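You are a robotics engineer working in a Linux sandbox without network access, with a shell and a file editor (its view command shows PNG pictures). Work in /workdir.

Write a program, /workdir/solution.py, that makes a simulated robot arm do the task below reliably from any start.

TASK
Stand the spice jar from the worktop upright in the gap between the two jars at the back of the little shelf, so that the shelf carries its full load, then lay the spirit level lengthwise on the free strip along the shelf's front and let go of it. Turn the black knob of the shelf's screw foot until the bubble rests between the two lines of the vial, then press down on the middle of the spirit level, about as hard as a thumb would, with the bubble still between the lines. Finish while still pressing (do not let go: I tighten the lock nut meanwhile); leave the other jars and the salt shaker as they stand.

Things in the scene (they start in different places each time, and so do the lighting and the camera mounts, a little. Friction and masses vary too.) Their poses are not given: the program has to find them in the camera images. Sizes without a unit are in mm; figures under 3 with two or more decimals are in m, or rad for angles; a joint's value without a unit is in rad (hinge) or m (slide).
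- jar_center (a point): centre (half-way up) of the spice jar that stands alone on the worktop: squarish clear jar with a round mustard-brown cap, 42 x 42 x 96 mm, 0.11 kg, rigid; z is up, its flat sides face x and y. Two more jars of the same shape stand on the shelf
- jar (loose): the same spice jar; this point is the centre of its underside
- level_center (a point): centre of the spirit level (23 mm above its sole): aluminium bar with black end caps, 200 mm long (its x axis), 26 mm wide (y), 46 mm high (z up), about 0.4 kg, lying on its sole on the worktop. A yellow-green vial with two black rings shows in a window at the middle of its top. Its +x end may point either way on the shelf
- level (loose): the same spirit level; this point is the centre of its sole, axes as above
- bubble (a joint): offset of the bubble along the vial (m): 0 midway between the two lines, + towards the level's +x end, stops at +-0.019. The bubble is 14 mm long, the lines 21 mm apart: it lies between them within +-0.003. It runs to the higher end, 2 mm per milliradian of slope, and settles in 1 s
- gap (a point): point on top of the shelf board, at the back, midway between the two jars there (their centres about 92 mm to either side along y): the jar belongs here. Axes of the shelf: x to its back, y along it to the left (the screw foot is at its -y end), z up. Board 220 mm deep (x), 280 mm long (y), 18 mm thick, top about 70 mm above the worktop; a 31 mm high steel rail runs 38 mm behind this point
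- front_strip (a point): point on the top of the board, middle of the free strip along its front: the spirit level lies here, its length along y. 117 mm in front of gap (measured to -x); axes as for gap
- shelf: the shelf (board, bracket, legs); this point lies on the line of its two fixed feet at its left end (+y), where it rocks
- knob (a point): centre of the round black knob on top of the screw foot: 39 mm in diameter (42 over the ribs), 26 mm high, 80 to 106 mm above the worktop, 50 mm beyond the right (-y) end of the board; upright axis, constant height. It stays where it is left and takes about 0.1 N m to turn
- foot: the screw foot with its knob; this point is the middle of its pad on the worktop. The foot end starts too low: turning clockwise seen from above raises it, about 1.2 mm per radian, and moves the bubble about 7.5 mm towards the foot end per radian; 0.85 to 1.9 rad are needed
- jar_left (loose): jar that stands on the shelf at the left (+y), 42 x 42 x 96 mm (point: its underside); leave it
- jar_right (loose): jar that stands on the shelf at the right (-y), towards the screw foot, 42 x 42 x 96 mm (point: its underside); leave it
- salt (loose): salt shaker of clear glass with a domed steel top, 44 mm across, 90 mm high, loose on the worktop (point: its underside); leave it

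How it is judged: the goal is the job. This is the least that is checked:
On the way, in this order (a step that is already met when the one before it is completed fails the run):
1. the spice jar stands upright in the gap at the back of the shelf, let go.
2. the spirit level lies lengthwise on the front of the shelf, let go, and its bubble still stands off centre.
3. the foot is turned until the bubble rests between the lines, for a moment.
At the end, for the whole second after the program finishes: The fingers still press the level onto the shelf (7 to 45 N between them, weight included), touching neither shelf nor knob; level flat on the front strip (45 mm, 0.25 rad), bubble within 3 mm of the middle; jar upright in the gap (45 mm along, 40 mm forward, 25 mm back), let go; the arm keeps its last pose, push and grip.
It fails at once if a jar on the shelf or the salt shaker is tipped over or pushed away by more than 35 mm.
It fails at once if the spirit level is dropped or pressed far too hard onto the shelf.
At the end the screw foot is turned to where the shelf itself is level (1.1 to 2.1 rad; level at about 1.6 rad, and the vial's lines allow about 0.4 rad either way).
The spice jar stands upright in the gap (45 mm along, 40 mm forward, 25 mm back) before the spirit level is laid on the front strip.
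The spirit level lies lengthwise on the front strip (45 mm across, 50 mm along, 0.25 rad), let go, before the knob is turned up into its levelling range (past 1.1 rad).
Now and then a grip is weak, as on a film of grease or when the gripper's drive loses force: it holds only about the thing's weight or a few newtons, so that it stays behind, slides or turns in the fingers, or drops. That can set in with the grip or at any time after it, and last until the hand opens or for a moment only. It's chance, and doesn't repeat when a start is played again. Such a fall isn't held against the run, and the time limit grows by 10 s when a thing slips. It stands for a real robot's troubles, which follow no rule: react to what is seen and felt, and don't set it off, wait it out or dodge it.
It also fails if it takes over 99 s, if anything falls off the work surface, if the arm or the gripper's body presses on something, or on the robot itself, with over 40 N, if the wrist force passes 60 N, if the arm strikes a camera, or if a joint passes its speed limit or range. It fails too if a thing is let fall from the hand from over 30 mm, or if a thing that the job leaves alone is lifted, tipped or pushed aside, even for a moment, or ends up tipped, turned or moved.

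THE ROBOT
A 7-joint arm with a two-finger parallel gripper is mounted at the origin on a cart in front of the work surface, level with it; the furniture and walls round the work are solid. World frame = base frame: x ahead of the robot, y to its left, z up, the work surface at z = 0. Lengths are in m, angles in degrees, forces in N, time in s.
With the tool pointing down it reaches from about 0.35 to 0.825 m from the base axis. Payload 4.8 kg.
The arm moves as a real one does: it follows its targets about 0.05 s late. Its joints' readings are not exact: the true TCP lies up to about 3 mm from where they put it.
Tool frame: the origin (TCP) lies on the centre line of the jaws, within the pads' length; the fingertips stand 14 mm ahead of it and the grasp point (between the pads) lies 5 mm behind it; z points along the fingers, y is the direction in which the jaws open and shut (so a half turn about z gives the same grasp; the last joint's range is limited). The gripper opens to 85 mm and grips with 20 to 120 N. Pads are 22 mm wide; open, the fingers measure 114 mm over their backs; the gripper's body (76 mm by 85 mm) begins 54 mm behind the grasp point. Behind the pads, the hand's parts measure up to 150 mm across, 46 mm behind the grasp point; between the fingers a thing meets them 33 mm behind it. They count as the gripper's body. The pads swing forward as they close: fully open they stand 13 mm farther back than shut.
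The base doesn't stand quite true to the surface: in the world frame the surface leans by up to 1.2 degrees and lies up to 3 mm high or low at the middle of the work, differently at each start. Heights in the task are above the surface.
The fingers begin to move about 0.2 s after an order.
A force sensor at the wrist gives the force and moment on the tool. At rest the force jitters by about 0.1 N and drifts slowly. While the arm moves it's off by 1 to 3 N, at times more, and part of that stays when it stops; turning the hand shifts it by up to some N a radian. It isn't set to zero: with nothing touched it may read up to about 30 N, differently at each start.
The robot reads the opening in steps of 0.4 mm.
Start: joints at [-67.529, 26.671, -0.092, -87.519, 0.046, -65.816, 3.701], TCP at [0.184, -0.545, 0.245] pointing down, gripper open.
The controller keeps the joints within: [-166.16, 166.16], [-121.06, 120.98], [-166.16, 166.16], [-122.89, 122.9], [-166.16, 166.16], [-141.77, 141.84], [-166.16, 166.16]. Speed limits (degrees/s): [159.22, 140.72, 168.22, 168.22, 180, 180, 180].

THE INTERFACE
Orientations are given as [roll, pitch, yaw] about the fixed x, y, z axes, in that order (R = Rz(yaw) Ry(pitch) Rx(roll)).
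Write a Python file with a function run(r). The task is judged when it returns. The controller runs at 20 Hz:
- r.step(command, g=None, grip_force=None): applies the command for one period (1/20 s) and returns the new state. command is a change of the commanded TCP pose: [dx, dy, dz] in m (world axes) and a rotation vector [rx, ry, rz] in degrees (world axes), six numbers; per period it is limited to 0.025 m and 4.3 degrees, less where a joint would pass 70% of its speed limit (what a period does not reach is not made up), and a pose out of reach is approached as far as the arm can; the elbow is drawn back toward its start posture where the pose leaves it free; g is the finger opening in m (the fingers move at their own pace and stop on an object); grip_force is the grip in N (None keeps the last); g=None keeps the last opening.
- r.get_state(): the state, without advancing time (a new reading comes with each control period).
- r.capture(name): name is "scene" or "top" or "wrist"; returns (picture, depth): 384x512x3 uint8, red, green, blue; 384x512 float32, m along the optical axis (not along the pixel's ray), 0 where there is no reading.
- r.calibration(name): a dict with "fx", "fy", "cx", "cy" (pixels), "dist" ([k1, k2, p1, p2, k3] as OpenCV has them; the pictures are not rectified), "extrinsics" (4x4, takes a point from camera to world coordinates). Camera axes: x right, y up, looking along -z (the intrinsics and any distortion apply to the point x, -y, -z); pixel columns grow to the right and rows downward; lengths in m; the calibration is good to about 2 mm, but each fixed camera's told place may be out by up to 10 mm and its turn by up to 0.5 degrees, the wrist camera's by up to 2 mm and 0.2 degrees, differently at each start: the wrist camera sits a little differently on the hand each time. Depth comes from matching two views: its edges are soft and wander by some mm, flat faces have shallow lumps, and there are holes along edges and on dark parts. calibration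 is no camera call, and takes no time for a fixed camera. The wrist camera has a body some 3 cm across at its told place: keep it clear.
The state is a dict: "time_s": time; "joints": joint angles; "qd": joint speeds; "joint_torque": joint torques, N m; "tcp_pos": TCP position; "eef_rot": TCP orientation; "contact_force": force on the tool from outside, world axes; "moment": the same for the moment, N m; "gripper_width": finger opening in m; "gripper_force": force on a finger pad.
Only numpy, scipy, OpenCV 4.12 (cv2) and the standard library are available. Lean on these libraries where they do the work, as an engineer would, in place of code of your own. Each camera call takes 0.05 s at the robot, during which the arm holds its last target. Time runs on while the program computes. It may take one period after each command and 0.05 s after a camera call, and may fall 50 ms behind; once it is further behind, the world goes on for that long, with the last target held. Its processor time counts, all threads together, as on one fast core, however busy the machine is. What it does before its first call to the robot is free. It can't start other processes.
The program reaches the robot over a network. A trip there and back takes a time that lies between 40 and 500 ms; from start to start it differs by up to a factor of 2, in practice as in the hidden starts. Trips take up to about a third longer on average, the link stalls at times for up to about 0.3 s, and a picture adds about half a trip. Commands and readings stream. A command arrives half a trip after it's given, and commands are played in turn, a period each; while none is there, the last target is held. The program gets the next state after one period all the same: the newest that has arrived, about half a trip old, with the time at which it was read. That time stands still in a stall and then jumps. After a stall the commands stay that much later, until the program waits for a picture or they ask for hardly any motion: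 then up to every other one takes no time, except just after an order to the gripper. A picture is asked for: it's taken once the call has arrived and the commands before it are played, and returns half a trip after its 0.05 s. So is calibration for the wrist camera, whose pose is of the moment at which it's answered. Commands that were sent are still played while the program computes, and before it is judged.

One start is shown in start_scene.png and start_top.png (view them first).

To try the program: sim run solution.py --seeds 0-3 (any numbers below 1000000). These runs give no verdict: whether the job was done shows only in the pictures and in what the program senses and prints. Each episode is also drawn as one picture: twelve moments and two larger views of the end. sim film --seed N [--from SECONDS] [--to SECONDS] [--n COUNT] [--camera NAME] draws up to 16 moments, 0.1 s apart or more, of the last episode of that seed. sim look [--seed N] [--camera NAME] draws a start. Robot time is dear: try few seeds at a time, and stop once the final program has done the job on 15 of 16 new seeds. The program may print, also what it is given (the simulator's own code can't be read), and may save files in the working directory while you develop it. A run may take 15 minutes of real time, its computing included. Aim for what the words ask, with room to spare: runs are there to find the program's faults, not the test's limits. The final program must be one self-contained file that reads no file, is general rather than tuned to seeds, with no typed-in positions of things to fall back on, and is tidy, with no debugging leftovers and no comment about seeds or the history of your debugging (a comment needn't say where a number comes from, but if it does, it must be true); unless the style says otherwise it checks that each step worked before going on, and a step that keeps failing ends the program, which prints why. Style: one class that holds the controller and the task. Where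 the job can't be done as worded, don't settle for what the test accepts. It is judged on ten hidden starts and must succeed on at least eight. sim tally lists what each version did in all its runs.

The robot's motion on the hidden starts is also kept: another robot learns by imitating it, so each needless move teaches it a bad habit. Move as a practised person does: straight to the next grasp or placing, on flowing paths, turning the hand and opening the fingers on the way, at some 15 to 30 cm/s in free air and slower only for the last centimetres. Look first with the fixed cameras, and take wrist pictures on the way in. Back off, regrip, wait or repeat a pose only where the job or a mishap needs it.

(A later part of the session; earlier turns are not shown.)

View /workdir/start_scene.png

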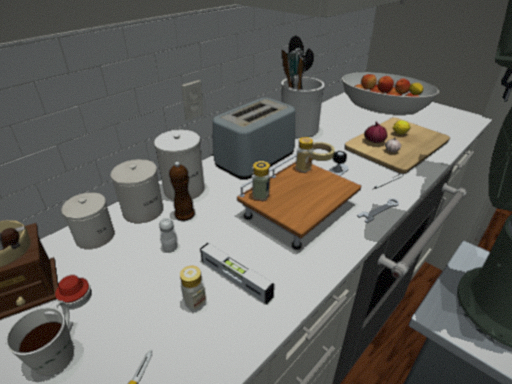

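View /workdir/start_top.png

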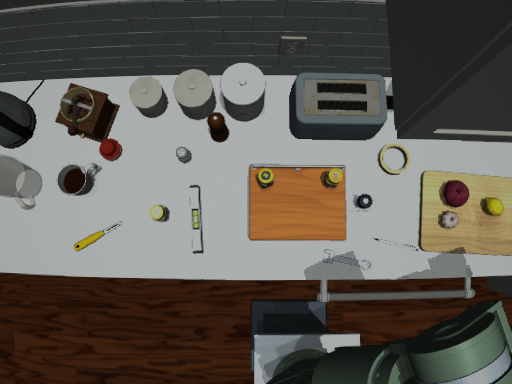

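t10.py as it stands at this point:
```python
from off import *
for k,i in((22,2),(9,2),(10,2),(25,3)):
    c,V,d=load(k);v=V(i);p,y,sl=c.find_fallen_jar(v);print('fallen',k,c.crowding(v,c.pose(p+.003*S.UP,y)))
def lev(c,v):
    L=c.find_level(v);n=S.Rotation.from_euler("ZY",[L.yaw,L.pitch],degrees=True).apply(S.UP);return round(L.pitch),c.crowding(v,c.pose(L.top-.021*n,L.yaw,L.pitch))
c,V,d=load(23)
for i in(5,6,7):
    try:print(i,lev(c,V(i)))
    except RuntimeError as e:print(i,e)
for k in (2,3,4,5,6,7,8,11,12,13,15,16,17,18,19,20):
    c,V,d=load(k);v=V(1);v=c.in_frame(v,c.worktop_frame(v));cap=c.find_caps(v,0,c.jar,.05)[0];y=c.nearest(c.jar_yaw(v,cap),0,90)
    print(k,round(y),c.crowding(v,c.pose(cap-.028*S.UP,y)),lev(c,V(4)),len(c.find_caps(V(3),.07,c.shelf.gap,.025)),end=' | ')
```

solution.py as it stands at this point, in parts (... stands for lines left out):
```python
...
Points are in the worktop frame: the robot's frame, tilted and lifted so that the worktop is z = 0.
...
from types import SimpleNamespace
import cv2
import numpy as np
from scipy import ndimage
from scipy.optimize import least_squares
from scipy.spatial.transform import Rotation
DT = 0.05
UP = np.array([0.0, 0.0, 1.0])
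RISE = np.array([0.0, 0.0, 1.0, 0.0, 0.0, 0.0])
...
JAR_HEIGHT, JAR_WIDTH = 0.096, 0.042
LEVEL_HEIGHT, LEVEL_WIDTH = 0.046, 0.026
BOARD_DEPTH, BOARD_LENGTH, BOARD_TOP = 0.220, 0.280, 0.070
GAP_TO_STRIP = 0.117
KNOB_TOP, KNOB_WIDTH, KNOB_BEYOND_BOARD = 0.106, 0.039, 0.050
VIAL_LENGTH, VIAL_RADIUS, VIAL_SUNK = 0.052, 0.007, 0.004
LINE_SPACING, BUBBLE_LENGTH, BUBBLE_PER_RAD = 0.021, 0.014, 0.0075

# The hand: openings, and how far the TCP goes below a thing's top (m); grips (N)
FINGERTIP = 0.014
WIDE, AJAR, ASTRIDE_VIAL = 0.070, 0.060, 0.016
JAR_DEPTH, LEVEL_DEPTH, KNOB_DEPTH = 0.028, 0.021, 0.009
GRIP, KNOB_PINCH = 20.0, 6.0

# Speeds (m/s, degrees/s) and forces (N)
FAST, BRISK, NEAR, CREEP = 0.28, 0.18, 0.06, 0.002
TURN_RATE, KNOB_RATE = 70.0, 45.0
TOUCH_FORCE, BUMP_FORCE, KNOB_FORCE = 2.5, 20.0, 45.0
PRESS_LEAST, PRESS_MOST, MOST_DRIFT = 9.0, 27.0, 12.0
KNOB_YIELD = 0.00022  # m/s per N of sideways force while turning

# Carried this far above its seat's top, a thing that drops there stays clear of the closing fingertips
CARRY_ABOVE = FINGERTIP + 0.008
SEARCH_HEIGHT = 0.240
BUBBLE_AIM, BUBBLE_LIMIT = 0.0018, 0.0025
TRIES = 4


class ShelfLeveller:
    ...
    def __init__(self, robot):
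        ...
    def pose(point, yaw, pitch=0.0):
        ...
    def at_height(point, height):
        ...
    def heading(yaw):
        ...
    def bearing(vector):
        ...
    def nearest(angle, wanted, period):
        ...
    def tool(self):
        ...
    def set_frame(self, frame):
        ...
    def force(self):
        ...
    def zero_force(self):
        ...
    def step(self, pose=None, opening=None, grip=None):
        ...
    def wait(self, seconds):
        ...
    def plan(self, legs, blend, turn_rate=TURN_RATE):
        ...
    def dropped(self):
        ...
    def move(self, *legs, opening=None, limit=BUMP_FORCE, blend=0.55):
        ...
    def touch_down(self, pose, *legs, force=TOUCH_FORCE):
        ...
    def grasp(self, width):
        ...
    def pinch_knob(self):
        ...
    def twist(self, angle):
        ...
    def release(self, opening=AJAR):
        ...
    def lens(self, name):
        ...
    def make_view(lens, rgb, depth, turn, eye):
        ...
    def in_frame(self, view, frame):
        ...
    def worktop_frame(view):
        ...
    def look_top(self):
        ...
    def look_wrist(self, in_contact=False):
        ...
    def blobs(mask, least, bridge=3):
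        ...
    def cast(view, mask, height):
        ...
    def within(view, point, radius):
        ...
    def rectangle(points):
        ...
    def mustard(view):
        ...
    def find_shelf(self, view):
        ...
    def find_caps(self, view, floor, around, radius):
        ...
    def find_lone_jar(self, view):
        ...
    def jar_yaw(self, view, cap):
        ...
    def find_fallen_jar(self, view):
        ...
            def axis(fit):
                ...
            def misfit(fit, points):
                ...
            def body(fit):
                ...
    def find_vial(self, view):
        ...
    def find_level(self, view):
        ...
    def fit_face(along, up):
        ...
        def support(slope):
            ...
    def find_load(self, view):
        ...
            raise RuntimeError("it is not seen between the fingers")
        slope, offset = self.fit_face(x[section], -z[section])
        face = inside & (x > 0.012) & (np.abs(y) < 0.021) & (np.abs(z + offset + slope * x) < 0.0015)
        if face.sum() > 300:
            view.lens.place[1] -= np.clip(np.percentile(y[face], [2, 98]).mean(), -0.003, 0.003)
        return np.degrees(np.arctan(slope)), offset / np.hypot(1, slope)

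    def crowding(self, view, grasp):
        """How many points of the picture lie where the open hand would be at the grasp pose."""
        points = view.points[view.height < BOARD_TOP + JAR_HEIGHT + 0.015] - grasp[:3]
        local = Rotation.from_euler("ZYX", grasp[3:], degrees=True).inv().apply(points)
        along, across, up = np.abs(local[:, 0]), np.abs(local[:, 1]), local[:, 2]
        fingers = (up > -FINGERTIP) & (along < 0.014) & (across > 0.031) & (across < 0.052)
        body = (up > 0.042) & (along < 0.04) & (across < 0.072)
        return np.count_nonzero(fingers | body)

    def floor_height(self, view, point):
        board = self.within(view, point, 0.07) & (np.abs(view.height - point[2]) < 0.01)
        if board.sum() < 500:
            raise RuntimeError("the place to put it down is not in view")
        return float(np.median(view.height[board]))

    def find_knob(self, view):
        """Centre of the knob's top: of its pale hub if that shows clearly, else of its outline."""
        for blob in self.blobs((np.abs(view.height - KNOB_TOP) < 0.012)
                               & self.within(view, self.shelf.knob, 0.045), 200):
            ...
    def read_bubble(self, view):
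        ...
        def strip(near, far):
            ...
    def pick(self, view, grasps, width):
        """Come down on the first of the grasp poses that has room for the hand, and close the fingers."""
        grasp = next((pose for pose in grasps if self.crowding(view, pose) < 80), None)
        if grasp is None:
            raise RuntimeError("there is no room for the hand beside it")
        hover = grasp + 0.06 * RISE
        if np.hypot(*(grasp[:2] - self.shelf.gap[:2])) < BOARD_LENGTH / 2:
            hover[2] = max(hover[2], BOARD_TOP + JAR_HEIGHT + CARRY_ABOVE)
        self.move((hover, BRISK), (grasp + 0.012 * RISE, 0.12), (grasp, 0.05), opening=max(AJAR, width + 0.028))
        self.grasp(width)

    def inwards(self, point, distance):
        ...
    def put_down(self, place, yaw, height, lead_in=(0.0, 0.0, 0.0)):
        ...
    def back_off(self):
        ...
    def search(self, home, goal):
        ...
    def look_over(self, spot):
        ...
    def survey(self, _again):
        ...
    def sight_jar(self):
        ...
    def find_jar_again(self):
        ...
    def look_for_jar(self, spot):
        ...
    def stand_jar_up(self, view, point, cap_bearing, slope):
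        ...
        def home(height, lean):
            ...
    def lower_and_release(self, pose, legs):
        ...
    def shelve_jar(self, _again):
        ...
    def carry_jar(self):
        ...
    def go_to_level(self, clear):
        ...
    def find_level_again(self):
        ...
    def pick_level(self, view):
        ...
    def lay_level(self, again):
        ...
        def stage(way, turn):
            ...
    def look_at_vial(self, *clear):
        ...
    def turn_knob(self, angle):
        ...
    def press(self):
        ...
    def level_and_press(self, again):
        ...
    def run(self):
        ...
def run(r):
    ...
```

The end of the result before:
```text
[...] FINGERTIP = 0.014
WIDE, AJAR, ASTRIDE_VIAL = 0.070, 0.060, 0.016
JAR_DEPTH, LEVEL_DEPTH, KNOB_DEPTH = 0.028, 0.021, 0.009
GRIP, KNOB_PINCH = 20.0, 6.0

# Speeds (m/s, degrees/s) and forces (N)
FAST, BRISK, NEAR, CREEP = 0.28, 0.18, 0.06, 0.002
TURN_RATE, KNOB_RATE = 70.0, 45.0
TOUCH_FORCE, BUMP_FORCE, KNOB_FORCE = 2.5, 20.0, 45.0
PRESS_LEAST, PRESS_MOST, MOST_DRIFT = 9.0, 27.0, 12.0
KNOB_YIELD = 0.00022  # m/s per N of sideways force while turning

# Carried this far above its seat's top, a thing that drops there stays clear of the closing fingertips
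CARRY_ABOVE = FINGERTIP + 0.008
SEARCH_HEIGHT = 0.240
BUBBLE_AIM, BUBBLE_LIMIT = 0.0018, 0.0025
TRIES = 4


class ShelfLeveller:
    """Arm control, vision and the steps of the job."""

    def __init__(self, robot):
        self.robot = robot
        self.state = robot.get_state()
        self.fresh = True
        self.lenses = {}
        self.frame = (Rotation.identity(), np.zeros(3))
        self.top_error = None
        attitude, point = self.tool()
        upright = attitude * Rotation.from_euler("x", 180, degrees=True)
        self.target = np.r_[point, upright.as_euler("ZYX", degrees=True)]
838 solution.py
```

```bash
cd /workdir; python3 - <<'E'
exec(open('ed.py').read())
repf('crowding','    def floor_height','''    def crowding(self, view, grasp):
        """How many pixels show something where the open hand would be at the grasp pose.

        The hand itself and the smeared depth along edges are left out.
        """
        steps = cv2.morphologyEx(view.depth, cv2.MORPH_GRADIENT, np.ones((3, 3), np.uint8))
        solid = (view.depth > HAND_RANGE) & (steps < 0.008)
        local = Rotation.from_euler("ZYX", grasp[3:], degrees=True).inv().apply(view.points[solid] - grasp[:3])
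        along, across, up = np.abs(local[:, 0]), np.abs(local[:, 1]), local[:, 2]
        fingers = (up > -FINGERTIP) & (along < 0.014) & (across > 0.031) & (across < 0.052)
        body = (up > 0.042) & (along < 0.04) & (across < 0.072)
        return np.count_nonzero(fingers | body)

''')
rep("FINGERTIP = 0.014\n","FINGERTIP = 0.014\nHAND_RANGE = 0.170  # the wrist camera sees no part of the hand farther off than this\n")
rep("# Carried this far above its seat's top, a thing that drops there stays clear of the closing fingertips\n","# The TCP carries a thing this far above where its top will be: if it drops, the fingertips close clear of it\n")
rep("self.crowding(view, pose) < 80","self.crowding(view, pose) < 100")
save()
E
python3 t10.py; sed -n '60,900p' solution.py
```

```text
fallen 22 81
fallen 9 0
fallen 10 0
fallen 25 3885
5 the spirit level is not in view
6 (40, np.int64(0))
7 (40, np.int64(0))
2 22 0 (0, np.int64(0)) 1 | 3 -18 0 (0, np.int64(0)) 1 | 4 16 0 (0, np.int64(0)) 1 | 5 -3 0 (0, np.int64(0)) 1 | 6 22 0 (0, np.int64(0)) 1 | 7 -8 0 (0, np.int64(0)) 1 | 8 -18 0 (0, np.int64(0)) 1 | 11 21 0 (0, np.int64(0)) 1 | 12 -6 0 (0, np.int64(0)) 1 | 13 -8 0 (0, np.int64(0)) 1 | 15 8 0 (0, np.int64(0)) 1 | 16 -13 0 (0, np.int64(0)) 1 | 17 2 0 (0, np.int64(0)) 1 | 18 1 0 (0, np.int64(0)) 1 | 19 -9 0 (0, np.int64(0)) 1 | 20 -6 0 (0, np.int64(0)) 1 |         upright = attitude * Rotation.from_euler("x", 180, degrees=True)
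        self.target = np.r_[point, upright.as_euler("ZYX", degrees=True)]
        self.force_zero = np.array(self.state["contact_force"])
        self.held_width = self.last_held = None
        self.shelf = self.jar = self.jar_home = self.level = self.level_home = None
        self.vial_view = self.bubble = None

    # ------------------------------------------------------------------ geometry

    @staticmethod
    def pose(point, yaw, pitch=0.0):
        return np.r_[point, yaw, pitch, 0.0]

    @staticmethod
    def at_height(point, height):
        return np.r_[point[:2], height]

    @staticmethod
    def heading(yaw):
        return np.array([np.cos(np.radians(yaw)), np.sin(np.radians(yaw)), 0.0])

    @staticmethod
    def bearing(vector):
        return float(np.degrees(np.arctan2(vector[1], vector[0])))

    @staticmethod
    def nearest(angle, wanted, period):
        """The angle plus the multiple of the period that brings it nearest to the wanted one."""
        return wanted + (angle - wanted + period / 2) % period - period / 2

    # ----------------------------------------------------------------------- arm

    def tool(self):
        """Measured attitude and position of the tool."""
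        turn, origin = self.frame
        attitude = turn.inv() * Rotation.from_euler("xyz", self.state["eef_rot"], degrees=True)
        return attitude, turn.inv().apply(self.state["tcp_pos"] - origin)

    def set_frame(self, frame):
        turn = frame[0].inv() * self.frame[0]
        point = turn.apply(self.target[:3]) + frame[0].inv().apply(self.frame[1] - frame[1])
        upright = turn * Rotation.from_euler("ZYX", self.target[3:], degrees=True)
        self.target = np.r_[point, upright.as_euler("ZYX", degrees=True)]
        self.frame = frame

    def force(self):
        return self.frame[0].inv().apply(self.state["contact_force"] - self.force_zero)

    def zero_force(self):
        """Take the present reading as no force, unless it is too far off to be the sensor's drift."""
        if np.linalg.norm(self.force()) < MOST_DRIFT:
            self.force_zero = np.array(self.state["contact_force"])

    def step(self, pose=None, opening=None, grip=None):
        pose = self.target if pose is None else pose
        old, new = Rotation.from_euler("ZYX", [self.target[3:], pose[3:]], degrees=True)
        change = [pose[:3] - self.target[:3], (new * old.inv()).as_rotvec(degrees=True)]
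        before = self.state["time_s"]
        self.state = self.robot.step(self.frame[0].apply(change).ravel(), opening, grip)
        self.fresh = self.state["time_s"] > before
        self.target = np.array(pose)
        if self.held_width is not None and not self.dropped():
            self.last_held = self.tool()[1]

    def wait(self, seconds):
        for _ in range(round(seconds / DT)):
            self.step()

    def plan(self, legs, blend, turn_rate=TURN_RATE):
        """One pose per period along legs of (pose, speed), with the corners and ends smoothed."""
        poses, times = [self.target], [0.0]
        for pose, speed in legs:
            change = pose - poses[-1]
            times.append(times[-1] + max(np.linalg.norm(change[:3]) / speed,
                                         np.linalg.norm(change[3:]) / turn_rate, 1e-3))
            poses.append(pose)
        window = np.hanning(round(blend / DT) + 2)[1:-1]
        ticks = np.arange(2 - len(window), np.ceil(times[-1] / DT) + len(window)) * DT
        return np.column_stack([np.convolve(np.interp(ticks, times, axis), window / window.sum(), "valid")
                                for axis in np.transpose(poses)])

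    def dropped(self):
        return self.held_width is not None and self.state["gripper_width"] < self.held_width - 0.008

    def move(self, *legs, opening=None, limit=BUMP_FORCE, blend=0.55):
        """Follow the legs, setting the fingers on the way; stop at a bump or if the load is lost."""
        path = self.plan(legs, blend)
        for i, pose in enumerate(path):
            stride = pose - self.target
            self.step(pose, opening if i == len(path) // 3 else None)
            if self.dropped():
                for share in (0.8, 0.6, 0.4, 0.2):
                    self.step(self.target + share * stride)
                raise RuntimeError("it slipped out of the fingers")
            if i * DT > 0.5 and np.linalg.norm(self.force()) > limit:
                raise RuntimeError("the hand met too much resistance")

    def touch_down(self, pose, *legs, force=TOUCH_FORCE):
        """Come down onto the pose until contact is felt; return how far above the pose that was.

        The arm is stiff and the force is read late, so the last millimetres are a creep that
        halts while no new reading comes. Until contact the force's zero follows its drift.
        """
        brink = pose + 0.0035 * RISE
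        for point in self.plan([*legs, (brink, NEAR), (pose - 0.010 * RISE, CREEP)], blend=0.7):
            self.step(point)
            while point[2] < brink[2] and not self.fresh:
                self.step()
            if self.dropped():
                raise RuntimeError("it slipped out of the fingers")
            above, push = self.tool()[1][2] - pose[2], self.force()[2]
            if push > (force if above < 0.005 else 2 * TOUCH_FORCE):
                return above
            if push < TOUCH_FORCE / 2:
                self.force_zero += 0.15 * (self.state["contact_force"] - self.force_zero)
        raise RuntimeError("no contact where the surface should be")

    def grasp(self, width):
        self.step(opening=0.0, grip=GRIP)
        start, widths = self.state["gripper_width"], []
        for _ in range(40):
            self.step()
            if self.fresh and self.state["gripper_width"] < start - 0.002:
                widths.append(self.state["gripper_width"])
            if len(widths) >= 3 and np.ptp(widths[-3:]) < 0.0005:
                break
        found = self.state["gripper_width"]
        if not -0.006 < found - width < 0.011:
            raise RuntimeError(f"the fingers closed to {found * 1000:.0f} mm, not {width * 1000:.0f} mm")
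        self.held_width = width

    def pinch_knob(self):
        """Hold the knob lightly, so that the pads give way where the arm strays from its fixed axis."""
        opening = KNOB_WIDTH - 0.0006
        self.step(opening=opening, grip=GRIP)
        for _ in range(30):
            if self.state["gripper_width"] < KNOB_WIDTH + 0.0005:
                break
            self.step()
        self.wait(0.1)
        for _ in range(2):
            if self.state["gripper_force"] < KNOB_PINCH:
                opening -= 0.0003
                self.step(opening=opening)
                self.wait(0.4)
        if abs(self.state["gripper_width"] - KNOB_WIDTH) > 0.003 or self.state["gripper_force"] < 0.5:
            raise RuntimeError("the fingers do not hold the knob")

    def twist(self, angle):
        """Turn the pinched knob clockwise, yielding sideways so that the hand follows its axis."""
        goal = self.pose(self.target[:3], self.target[3] - angle)
        shift = np.zeros(6)
        for pose in self.plan([(goal, NEAR)], blend=1.1, turn_rate=KNOB_RATE):
            shift[:2] += KNOB_YIELD * DT * self.fresh * self.force()[:2]
            self.step(pose + shift)
            if np.linalg.norm(self.force()) > KNOB_FORCE:
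                raise RuntimeError("the knob resists too much")

    def release(self, opening=AJAR):
        self.held_width = None
        clear = min(opening - 0.002, self.state["gripper_width"] + 0.006)
        self.step(opening=opening)
        for _ in range(40):
            if self.state["gripper_width"] >= clear:
                return
            self.step()
        raise RuntimeError("the fingers do not open")

    # ------------------------------------------------------------------- cameras

    def lens(self, name):
        """A camera's pixel rays and its mount (on the hand, for the wrist camera)."""
        if name not in self.lenses:
            cal = self.robot.calibration(name)
            matrix = np.array([[cal["fx"], 0, cal["cx"]], [0, cal["fy"], cal["cy"]], [0, 0, 1]])
            dist = np.array(cal["dist"], float)
            pixels = np.dstack(np.meshgrid(np.arange(512), np.arange(384))).astype(np.float32)
            ideal = cv2.undistortPoints(pixels.reshape(-1, 1, 2), matrix, dist).reshape(pixels.shape)
            rays = np.dstack([ideal[..., 0], -ideal[..., 1], -np.ones_like(ideal[..., 0])])
            mount = np.array(cal["extrinsics"])
            turn, place = Rotation.from_matrix(mount[:3, :3]), mount[:3, 3]
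            if name == "wrist":
                attitude, point = self.tool()
                turn, place = attitude.inv() * turn, attitude.inv().apply(place - point)
            self.lenses[name] = SimpleNamespace(matrix=matrix, dist=dist, rays=rays, turn=turn, place=place)
        return self.lenses[name]

    @staticmethod
    def make_view(lens, rgb, depth, turn, eye):
        rays = cv2.transform(lens.rays, turn.as_matrix())
        points = rays * np.where(depth > 0, depth, np.nan)[..., None] + eye.astype(np.float32)
        hue, sat, val = cv2.split(cv2.cvtColor(rgb, cv2.COLOR_RGB2HSV))
        return SimpleNamespace(lens=lens, rgb=rgb, depth=depth, turn=turn, eye=eye, rays=rays,
                               points=points, height=points[..., 2], hue=hue, sat=sat, val=val)

    def in_frame(self, view, frame):
        turn, origin = frame
        return self.make_view(view.lens, view.rgb, view.depth, turn.inv() * view.turn,
                              turn.inv().apply(view.eye - origin))

    @staticmethod
    def worktop_frame(view):
        points = view.points[::3, ::3].reshape(-1, 3).astype(float)
        reach = np.hypot(points[:, 0], points[:, 1])
        points = points[(np.abs(points[:, 2]) < 0.04) & (reach > 0.35) & (reach < 0.85)]
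        if len(points) < 500:
            raise RuntimeError("the worktop is not in view")
        middle = points.mean(axis=0) * [1, 1, 0]
        design = np.c_[points[:, :2] - middle[:2], np.ones(len(points))]
        keep = np.ones(len(points), bool)
        for limit in (0.015, 0.008, 0.005, 0.004, 0.004):
            plane = np.linalg.lstsq(design[keep], points[keep, 2], rcond=None)[0]
            keep = np.abs(design @ plane - points[:, 2]) < limit
        turn = Rotation.from_rotvec([plane[1], -plane[0], 0])
        return turn, middle + plane[2] * UP - turn.apply(middle)

    def look_top(self):
        lens = self.lens("top")
        view = self.make_view(lens, *self.robot.capture("top"), lens.turn, lens.place)
        turn, origin = self.worktop_frame(view)
        return self.in_frame(view, (turn, origin if self.top_error is None else origin + self.top_error))

    def look_wrist(self, in_contact=False):
        """A wrist picture with the arm at rest; out of contact, also the moment to zero the force."""
        lens = self.lens("wrist")
        if not in_contact:
            self.step()
        rgb, depth = self.robot.capture("wrist")
        self.state = self.robot.get_state()
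        if not in_contact:
            self.zero_force()
        attitude, point = self.tool()
        return self.make_view(lens, rgb, depth, attitude * lens.turn, point + attitude.apply(lens.place))

    # -------------------------------------------------------------------- vision

    @staticmethod
    def blobs(mask, least, bridge=3):
        """The connected parts of a mask with at least so many pixels, largest first."""
        mask = cv2.morphologyEx(mask.astype(np.uint8), cv2.MORPH_CLOSE, np.ones((bridge, bridge), np.uint8))
        _, labels, stats, _ = cv2.connectedComponentsWithStats(mask, connectivity=4)
        areas = stats[:, cv2.CC_STAT_AREA]
        return [labels == i for i in 1 + np.argsort(-areas[1:]) if areas[i] >= least]

    @staticmethod
    def cast(view, mask, height):
        """Where the rays of the masked pixels meet a horizontal plane."""
        rays = view.rays[mask]
        return view.eye + rays * ((height - view.eye[2]) / rays[:, 2:])

    @staticmethod
    def within(view, point, radius):
        return np.hypot(view.points[..., 0] - point[0], view.points[..., 1] - point[1]) < radius

    @staticmethod
    def rectangle(points):
        """Centre, length, width and bearing of the smallest rectangle round the points."""
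        centre, size, angle = cv2.minAreaRect(points[:, :2].astype(np.float32) * 1000)
        return np.array(centre) / 1000, max(size) / 1000, min(size) / 1000, angle + 90 * (size[1] > size[0])

    @staticmethod
    def mustard(view):
        return (view.hue >= 17) & (view.hue <= 31) & (view.sat > 55)

    def find_shelf(self, view):
        wood = (view.hue > 5) & (view.hue < 19) & (view.sat > 110) & ~(np.abs(view.height - BOARD_TOP) > 0.035)
        for blob in self.blobs(wood, 1000):
            centre, length, depth, yaw = self.rectangle(self.cast(view, blob, BOARD_TOP))
            if abs(length - BOARD_LENGTH) < 0.025 and abs(depth - BOARD_DEPTH) < 0.025:
                break
        else:
            raise RuntimeError("the shelf is not in view")
        yaw = self.nearest(yaw - 90, 0, 180)
        caps = self.find_caps(view, BOARD_TOP, centre, BOARD_LENGTH / 2)
        if len(caps) != 2:
            raise RuntimeError(f"{len(caps)} jars seen on the shelf instead of two")
        gap = self.at_height(np.mean(caps, axis=0), BOARD_TOP)
        knob = centre - (BOARD_LENGTH / 2 + KNOB_BEYOND_BOARD) * self.heading(yaw + 90)[:2]
        return SimpleNamespace(yaw=yaw, gap=gap, strip=gap - GAP_TO_STRIP * self.heading(yaw),
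                               knob=self.at_height(knob, KNOB_TOP), jars=np.array(caps))

    def find_caps(self, view, floor, around, radius):
        """Top centres of the jars that stand on a floor of the given height."""
        top = floor + JAR_HEIGHT
        caps, mustard = [], self.mustard(view)
        for blob in self.blobs((view.height > top - 0.020) & self.within(view, around, radius + 0.04), 30):
            height = np.nanpercentile(view.height[blob], 70)
            if abs(height - top) > 0.013 or mustard[blob].mean() < 0.18:
                continue
            lid = blob & ~(view.height < height - 0.005)
            points = self.cast(view, lid, height)
            centre, length, _, _ = self.rectangle(points)
< truncated lines 300-494 >
...n()
        raise RuntimeError("the bubble cannot be read")

    # ----------------------------------------------------- handling jar and level

    def pick(self, view, grasps, width):
        """Come down on the first of the grasp poses that has room for the hand, and close the fingers."""
        grasp = next((pose for pose in grasps if self.crowding(view, pose) < 100), None)
        if grasp is None:
            raise RuntimeError("there is no room for the hand beside it")
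        hover = grasp + 0.06 * RISE
        if np.hypot(*(grasp[:2] - self.shelf.gap[:2])) < BOARD_LENGTH / 2:
            hover[2] = max(hover[2], BOARD_TOP + JAR_HEIGHT + CARRY_ABOVE)
        self.move((hover, BRISK), (grasp + 0.012 * RISE, 0.12), (grasp, 0.05), opening=max(AJAR, width + 0.028))
        self.grasp(width)

    def inwards(self, point, distance):
        """A shift towards the base. Coming down from there, the elbow keeps opening to the end:
        if it had to reverse against its friction, the hand would stick and then jerk."""
        return -distance * self.heading(self.bearing(point))

    def put_down(self, place, yaw, height, lead_in=(0.0, 0.0, 0.0)):
        """Set the held thing down straight and let go, allowing for how it sits in the fingers."""
        for _ in range(TRIES):
            view = self.look_wrist()
            pitch, depth = self.find_load(view)
            floor = self.floor_height(view, place)
            seated = self.pose(self.at_height(place, floor + height - depth), yaw, pitch)
            early = self.touch_down(seated, (seated + 0.03 * RISE + np.r_[lead_in, 0, 0, 0], 0.15))
            if early < 0.005:
                self.release()
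                return floor
            self.move((self.target + 0.03 * RISE, NEAR))
        raise RuntimeError("it does not come down flat")

    def back_off(self):
        """After a mishap: rise clear, with open fingers unless they still hold the thing."""
        height = self.target[2] + 0.03
        if self.held_width is None or self.dropped():
            self.release(WIDE)
            height = max(self.target[2], SEARCH_HEIGHT)
        self.move((self.pose(self.at_height(self.target, height), self.target[3]), BRISK), limit=np.inf)
        self.force_zero = np.array(self.state["contact_force"])

    def search(self, home, goal):
        """Spots at which to look for a lost thing: where it was last held, then along its way."""
        spots = [home, (home + self.shelf.strip) / 2, goal]
        return spots if self.last_held is None else [self.last_held] + spots

    def look_over(self, spot):
        self.move((self.pose(self.at_height(spot - [0.03, 0.02, 0], SEARCH_HEIGHT), 0), FAST))
        return self.look_wrist()

    # ------------------------------------------------------------------- the jar

    def survey(self, _again):
        self.lens("wrist")
        view = self.look_top()
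        self.shelf = self.find_shelf(view)
        self.jar = self.find_lone_jar(view)
        self.level = self.find_vial(view)

    def sight_jar(self):
        """Sweep over to the jar; its wrist picture also corrects what the top camera told."""
        before_shelf = self.at_height(self.shelf.strip - [0.02, 0.1, 0], self.target[2])
        lookout = self.pose(self.jar + [-0.03, -0.085, 0.095], 0)
        self.move((self.pose(before_shelf, -25), FAST), (lookout, FAST), blend=0.8)
        view = self.look_wrist()
        frame = self.worktop_frame(view)
        view = self.in_frame(view, frame)
        self.set_frame(frame)
        caps = self.find_caps(view, 0.0, self.jar, 0.05)
        if not caps:
            raise RuntimeError("the jar is not where the top camera saw it")
        self.top_error = (self.jar - caps[0]) * [1, 1, 0]
        for point in (self.shelf.gap, self.shelf.strip, self.shelf.knob, self.shelf.jars, self.level.top):
            point -= self.top_error
        self.jar = self.jar_home = caps[0]
        return view

    def find_jar_again(self):
        """A wrist picture of the jar after a mishap, once it stands upright."""
        for spot in self.search(self.jar_home, self.shelf.gap):
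            view, cap = self.look_for_jar(spot)
            fallen = self.find_fallen_jar(view) if cap is None else None
            if fallen:
                self.stand_jar_up(view, *fallen)
                view, cap = self.look_for_jar(self.jar_home)
            if cap is not None:
                self.jar = cap
                return view
        raise RuntimeError("the jar cannot be found")

    def look_for_jar(self, spot):
        """A picture from above the spot, and the cap of our jar if it stands near there."""
        view = self.look_over(spot)
        caps = self.find_caps(view, 0.0, spot, 0.13) + self.find_caps(view, BOARD_TOP, spot, 0.13)
        return view, next((cap for cap in caps if np.linalg.norm(self.shelf.jars - cap, axis=1).min() > 0.03), None)

    def stand_jar_up(self, view, point, cap_bearing, slope):
        """Bring a fallen jar to its old place and swing it upright, the hand leaning across the arm.

        The hand leans 45 degrees or so at most, so a jar that lies flatter is regripped aslant.
        """
        yaw = self.nearest(cap_bearing, self.bearing(point), 180)
        flip = cap_bearing - yaw
        side = np.cos(np.radians(flip))
        across = self.bearing(self.jar_home) + self.nearest(80 - flip, 0, 360)

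        def home(height, lean):
            return self.pose(self.at_height(self.jar_home, height), across, side * lean)

        self.pick(view, [self.pose(point + 0.003 * UP, yaw)], JAR_WIDTH)
        legs = [(self.target + 0.11 * RISE, BRISK), (home(point[2] + 0.11, 0), FAST)]
        if slope < 40:
            self.lower_and_release(home(JAR_WIDTH / 2 + 0.003, slope), legs)
            slope = 45
            self.move((home(JAR_WIDTH / 2 + 0.004, slope), NEAR))
            self.grasp(JAR_WIDTH)
            legs = [(self.target + 0.04 * RISE, BRISK)]
        self.lower_and_release(home(JAR_HEIGHT - JAR_DEPTH + 0.002, slope - 90), legs)
        self.move((self.target + 0.07 * RISE, BRISK), (home(SEARCH_HEIGHT, 0), BRISK))

    def lower_and_release(self, pose, legs):
        self.move(*legs, (pose + 0.03 * RISE, BRISK))
        self.wait(0.3)
        self.zero_force()
        self.touch_down(pose)
        self.release(WIDE)

    def shelve_jar(self, _again):
        shelf = self.shelf
        if self.held_width is None:
            view = self.sight_jar() if self.jar_home is None else self.find_jar_again()
            if np.linalg.norm(self.jar - JAR_HEIGHT * UP - shelf.gap) < 0.018:
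                self.go_to_level(self.target)
                return
            yaw = self.nearest(self.jar_yaw(view, self.jar), shelf.yaw, 90)
            yaws = (yaw, self.nearest(yaw + 90, self.bearing(self.jar), 180))
            self.pick(view, [self.pose(self.jar - JAR_DEPTH * UP, angle) for angle in yaws], JAR_WIDTH)
        self.carry_jar()
        self.put_down(shelf.gap, shelf.yaw, JAR_HEIGHT)
        self.go_to_level(self.target + 0.075 * RISE)
        if not self.find_caps(self.look_top(), BOARD_TOP, shelf.gap, 0.025):
            raise RuntimeError("the jar does not stand in the gap")

    def carry_jar(self):
        """Lift the jar and bring it round the left jar to just before the gap."""
        shelf, start, yaw = self.shelf, self.target[:3], self.target[3]
        carry = max(start[2], BOARD_TOP + JAR_HEIGHT + CARRY_ABOVE)
        legs = [(self.pose(self.at_height(start, min(start[2] + 0.06, carry)), yaw), BRISK)]
        corner = shelf.strip + 0.06 * self.heading(shelf.yaw + 90)
        if start[1] > corner[1]:
            legs += [(self.pose(self.at_height(start + 0.25 * (corner - start), carry), yaw), FAST),
                     (self.pose(self.at_height(corner, carry), shelf.yaw), FAST)]
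        before_gap = self.at_height(shelf.gap - 0.04 * self.heading(shelf.yaw), carry)
        self.move(*legs, (self.pose(before_gap, shelf.yaw), 0.22))

    # ----------------------------------------------------------------- the level

    def go_to_level(self, clear):
        """By way of a pose clear of the jars, to where the wrist camera sees the whole level."""
        yaw = self.nearest(self.level.yaw, self.bearing(self.level.top), 180)
        lookout = self.pose(self.level.top + 0.125 * UP - 0.02 * self.heading(yaw), yaw)
        halfway = (clear + lookout) / 2
        halfway[2] = max(clear[2], lookout[2])
        self.move((clear, BRISK), (halfway, FAST), (lookout, FAST))

    def find_level_again(self):
        """A wrist picture of the level after a mishap, taken from right above it."""
        for spot in self.search(self.level_home, self.shelf.strip):
            view = self.look_over(spot)
            try:
                self.level = self.find_vial(view)
            except RuntimeError:
                continue
            if np.hypot(*(self.level.top - spot)[:2]) < 0.02 and self.level.top[2] < LEVEL_HEIGHT:
                return view
            self.go_to_level(self.target)
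            return self.look_wrist()
        raise RuntimeError("the spirit level cannot be found")

    def pick_level(self, view):
        self.level = level = self.find_level(view)
        if abs(level.pitch) < 5 and any(abs(level.top[2] - floor - LEVEL_WIDTH) < 0.006 for floor in (0, BOARD_TOP)):
            raise RuntimeError("the spirit level lies on its side")
        normal = Rotation.from_euler("ZY", [level.yaw, level.pitch], degrees=True).apply(UP)
        self.pick(view, [self.pose(level.top - LEVEL_DEPTH * normal, level.yaw, level.pitch)], LEVEL_WIDTH)

    def lay_level(self, again):
        shelf = self.shelf
        if not again:
            self.level_home, self.last_held = self.level.top, None
        if self.held_width is None:
            self.pick_level(self.find_level_again() if again else self.look_wrist())
        start, yaw = self.target[:3], self.target[3]
        carry = max(start[2], BOARD_TOP + LEVEL_HEIGHT + CARRY_ABOVE)
        lengthwise = shelf.yaw + 90
        lead_in = self.inwards(shelf.strip, 0.018)

        def stage(way, turn):
            point = start + way * (shelf.strip + lead_in - start)
            return self.pose(self.at_height(point, carry), yaw + turn * (lengthwise - yaw))

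        self.move((self.pose(self.at_height(start, min(start[2] + 0.04, carry)), yaw), 0.15),
                  (stage(0.0, 0.2), BRISK), (stage(0.7, 0.85), FAST), (stage(1.0, 1.0), BRISK))
        floor = self.put_down(shelf.strip, lengthwise, LEVEL_HEIGHT, lead_in)
        self.level = SimpleNamespace(top=self.at_height(shelf.strip, floor + LEVEL_HEIGHT), yaw=lengthwise)
        self.look_at_vial(self.target + 0.04 * RISE)
        astray = self.level.top - shelf.strip
        if (np.hypot(*astray[:2]) > 0.025 or abs(astray[2] - LEVEL_HEIGHT) > 0.008
                or abs(self.level.yaw - lengthwise) > 8):
            raise RuntimeError("the spirit level does not lie on the front strip")

    # -------------------------------------------------------- levelling, pressing

    def look_at_vial(self, *clear):
        yaw = self.shelf.yaw + 90
        top = self.level.top
        lookout = self.pose(top + 0.055 * UP - 0.035 * self.heading(yaw) + self.inwards(top, 0.018), yaw)
        self.move(*[(pose, BRISK) for pose in clear], (lookout, FAST), opening=AJAR)
        self.vial_view = self.look_wrist()
        self.level = self.find_level(self.vial_view)

    def turn_knob(self, angle):
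        """Turn the knob clockwise by so many degrees, then go back to the vial."""
        yaw = self.shelf.yaw + 90 + min(angle, 0)
        self.move((self.pose(self.shelf.knob + 0.075 * UP, yaw), FAST), opening=WIDE)
        knob = self.find_knob(self.look_wrist())
        self.shelf.knob = knob
        grasp = self.pose(knob - KNOB_DEPTH * UP, yaw)
        # A clockwise turn opens the elbow, the other one closes it.
        before = self.pose(grasp[:3] + 0.015 * UP + self.inwards(knob, 0.007 * np.sign(angle)), yaw)
        self.move((before + 0.02 * RISE, 0.15), (before, 0.08), (grasp, 0.035))
        try:
            self.pinch_knob()
            self.twist(angle)
        finally:
            self.release()
        self.look_at_vial(self.target + 0.03 * RISE, self.pose(knob + 0.07 * UP, yaw - 0.8 * angle))

    def press(self):
        """Press with a fingertip on either side of the vial; return a picture taken under the push.

        The push is watched between pictures, without commands: each command lets the elbow drift,
        and that changes the force.
        """
        self.step(opening=ASTRIDE_VIAL)
        self.touch_down(self.pose(self.level.top + FINGERTIP * UP, self.level.yaw), force=PRESS_LEAST / 2)
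        steady = 0
        for _ in range(3 * TRIES):
            view = self.look_wrist(in_contact=True)
            push = self.force()[2]
            steady = steady + 1 if PRESS_LEAST <= push <= PRESS_MOST else 0
            if steady == 3:
                return view
            for _ in range(100):
                if push < PRESS_LEAST and self.force()[2] < PRESS_LEAST:
                    self.step(self.target - 0.7 * CREEP * DT * self.fresh * RISE)
                elif push > PRESS_MOST and self.force()[2] > PRESS_MOST:
                    self.step(self.target + 2 * CREEP * DT * self.fresh * RISE)
        raise RuntimeError("the push does not settle")

    def level_and_press(self, again):
        if again:
            self.look_at_vial()
        for turns in range(TRIES + 1):
            self.bubble = self.read_bubble(self.vial_view)
            if abs(self.bubble) <= BUBBLE_AIM:
                break
            if turns == TRIES:
                raise RuntimeError("the bubble does not come between the lines")
            self.turn_knob(np.clip(np.degrees(self.bubble / BUBBLE_PER_RAD), -60, 120))
        self.bubble = self.read_bubble(self.press())
        if abs(self.bubble) > BUBBLE_LIMIT:
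            raise RuntimeError("the bubble left the lines under the push")

    # ------------------------------------------------------------------- the job

    def run(self):
        for name, work in (("finding the things", self.survey), ("shelving the jar", self.shelve_jar),
                           ("laying the level", self.lay_level), ("levelling the shelf", self.level_and_press)):
            for attempt in range(TRIES):
                try:
                    if attempt and self.jar_home is not None:
                        self.back_off()
                    work(attempt > 0)
                    break
                except RuntimeError as reason:
                    print(f"{self.state['time_s']:.1f} s, {name}: {reason}")
            else:
                print(f"Stopped: {name} failed {TRIES} times.")
                return
        print(f"Done: pressing with {self.force()[2]:.0f} N, bubble {self.bubble * 1000:+.1f} mm off centre.")


def run(r):
    ShelfLeveller(r).run()
```

```bash
cd /workdir; python3 - <<'E'
exec(open('ed.py').read())
s=s.replace("self.search(","self.search_spots(").replace("def search(","def search_spots(")
rep('''                    self.step(self.target + 2 * CREEP * DT * self.fresh * RISE)
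''','''                    self.step(self.target + 2 * CREEP * DT * self.fresh * RISE)
                else:
                    break
''')
rep('''        """A shift towards the base. Coming down from there, the elbow keeps opening to the end:
        if it had to reverse against its friction, the hand would stick and then jerk."""
''','''        """A shift from the point towards the base.

        Coming down from there, the elbow keeps opening to the end; if it had to reverse against
        its friction, the hand would stick and then jerk.
        """
''')
save()
E
awk 'length>120' solution.py; grep -n "dbg\|seed\|print" solution.py; sim run solution.py --seeds 100-107 | grep -v drawn
```

```text
840:                    print(f"{self.state['time_s']:.1f} s, {name}: {reason}")
842:                print(f"Stopped: {name} failed {TRIES} times.")
844:        print(f"Done: pressing with {self.force()[2]:.0f} N, bubble {self.bubble * 1000:+.1f} mm off centre.")
seed 100: ran (36.78 s)
  peaks (forces smoothed over 0.04 s; joint_speed as a share of its limit): {'wrist_N': 17.51, 'joint_speed': 0.5}
  printed:
    Done: pressing with 14 N, bubble +0.5 mm off centre.
seed 101: ran (39.92 s)
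  peaks (forces smoothed over 0.04 s; joint_speed as a share of its limit): {'wrist_N': 25.85, 'joint_speed': 0.52}
  printed:
    Done: pressing with 14 N, bubble +1.8 mm off centre.
seed 102: ran (37.64 s)
  peaks (forces smoothed over 0.04 s; joint_speed as a share of its limit): {'wrist_N': 28.52, 'joint_speed': 0.51}
  printed:
    Done: pressing with 21 N, bubble +1.1 mm off centre.
seed 103: ran (37.61 s, 0.05 s of it while the program computed)
  peaks (forces smoothed over 0.04 s; joint_speed as a share of its limit): {'wrist_N': 18.97, 'joint_speed': 0.51}
  printed:
    Done: pressing with 14 N, bubble +1.1 mm off centre.
seed 104: ran (38.78 s)
  peaks (forces smoothed over 0.04 s; joint_speed as a share of its limit): {'wrist_N': 21.84, 'joint_speed': 0.53}
  printed:
    Done: pressing with 12 N, bubble +0.9 mm off centre.
seed 105: ran (39.45 s)
  peaks (forces smoothed over 0.04 s; joint_speed as a share of its limit): {'wrist_N': 34.11, 'joint_speed': 0.48}
  printed:
    Done: pressing with 12 N, bubble +1.5 mm off centre.
seed 106: ran (39.31 s)
  peaks (forces smoothed over 0.04 s; joint_speed as a share of its limit): {'wrist_N': 17.17, 'joint_speed': 0.52}
  printed:
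    Done: pressing with 16 N, bubble +1.1 mm off centre.
seed 107: ran (44.58 s)
  peaks (forces smoothed over 0.04 s; joint_speed as a share of its limit): {'wrist_N': 16.84, 'joint_speed': 0.5}
  printed:
    19.1 s, laying the level: it slipped out of the fingers
    Done: pressing with 13 N, bubble +1.2 mm off centre.
8 run
```

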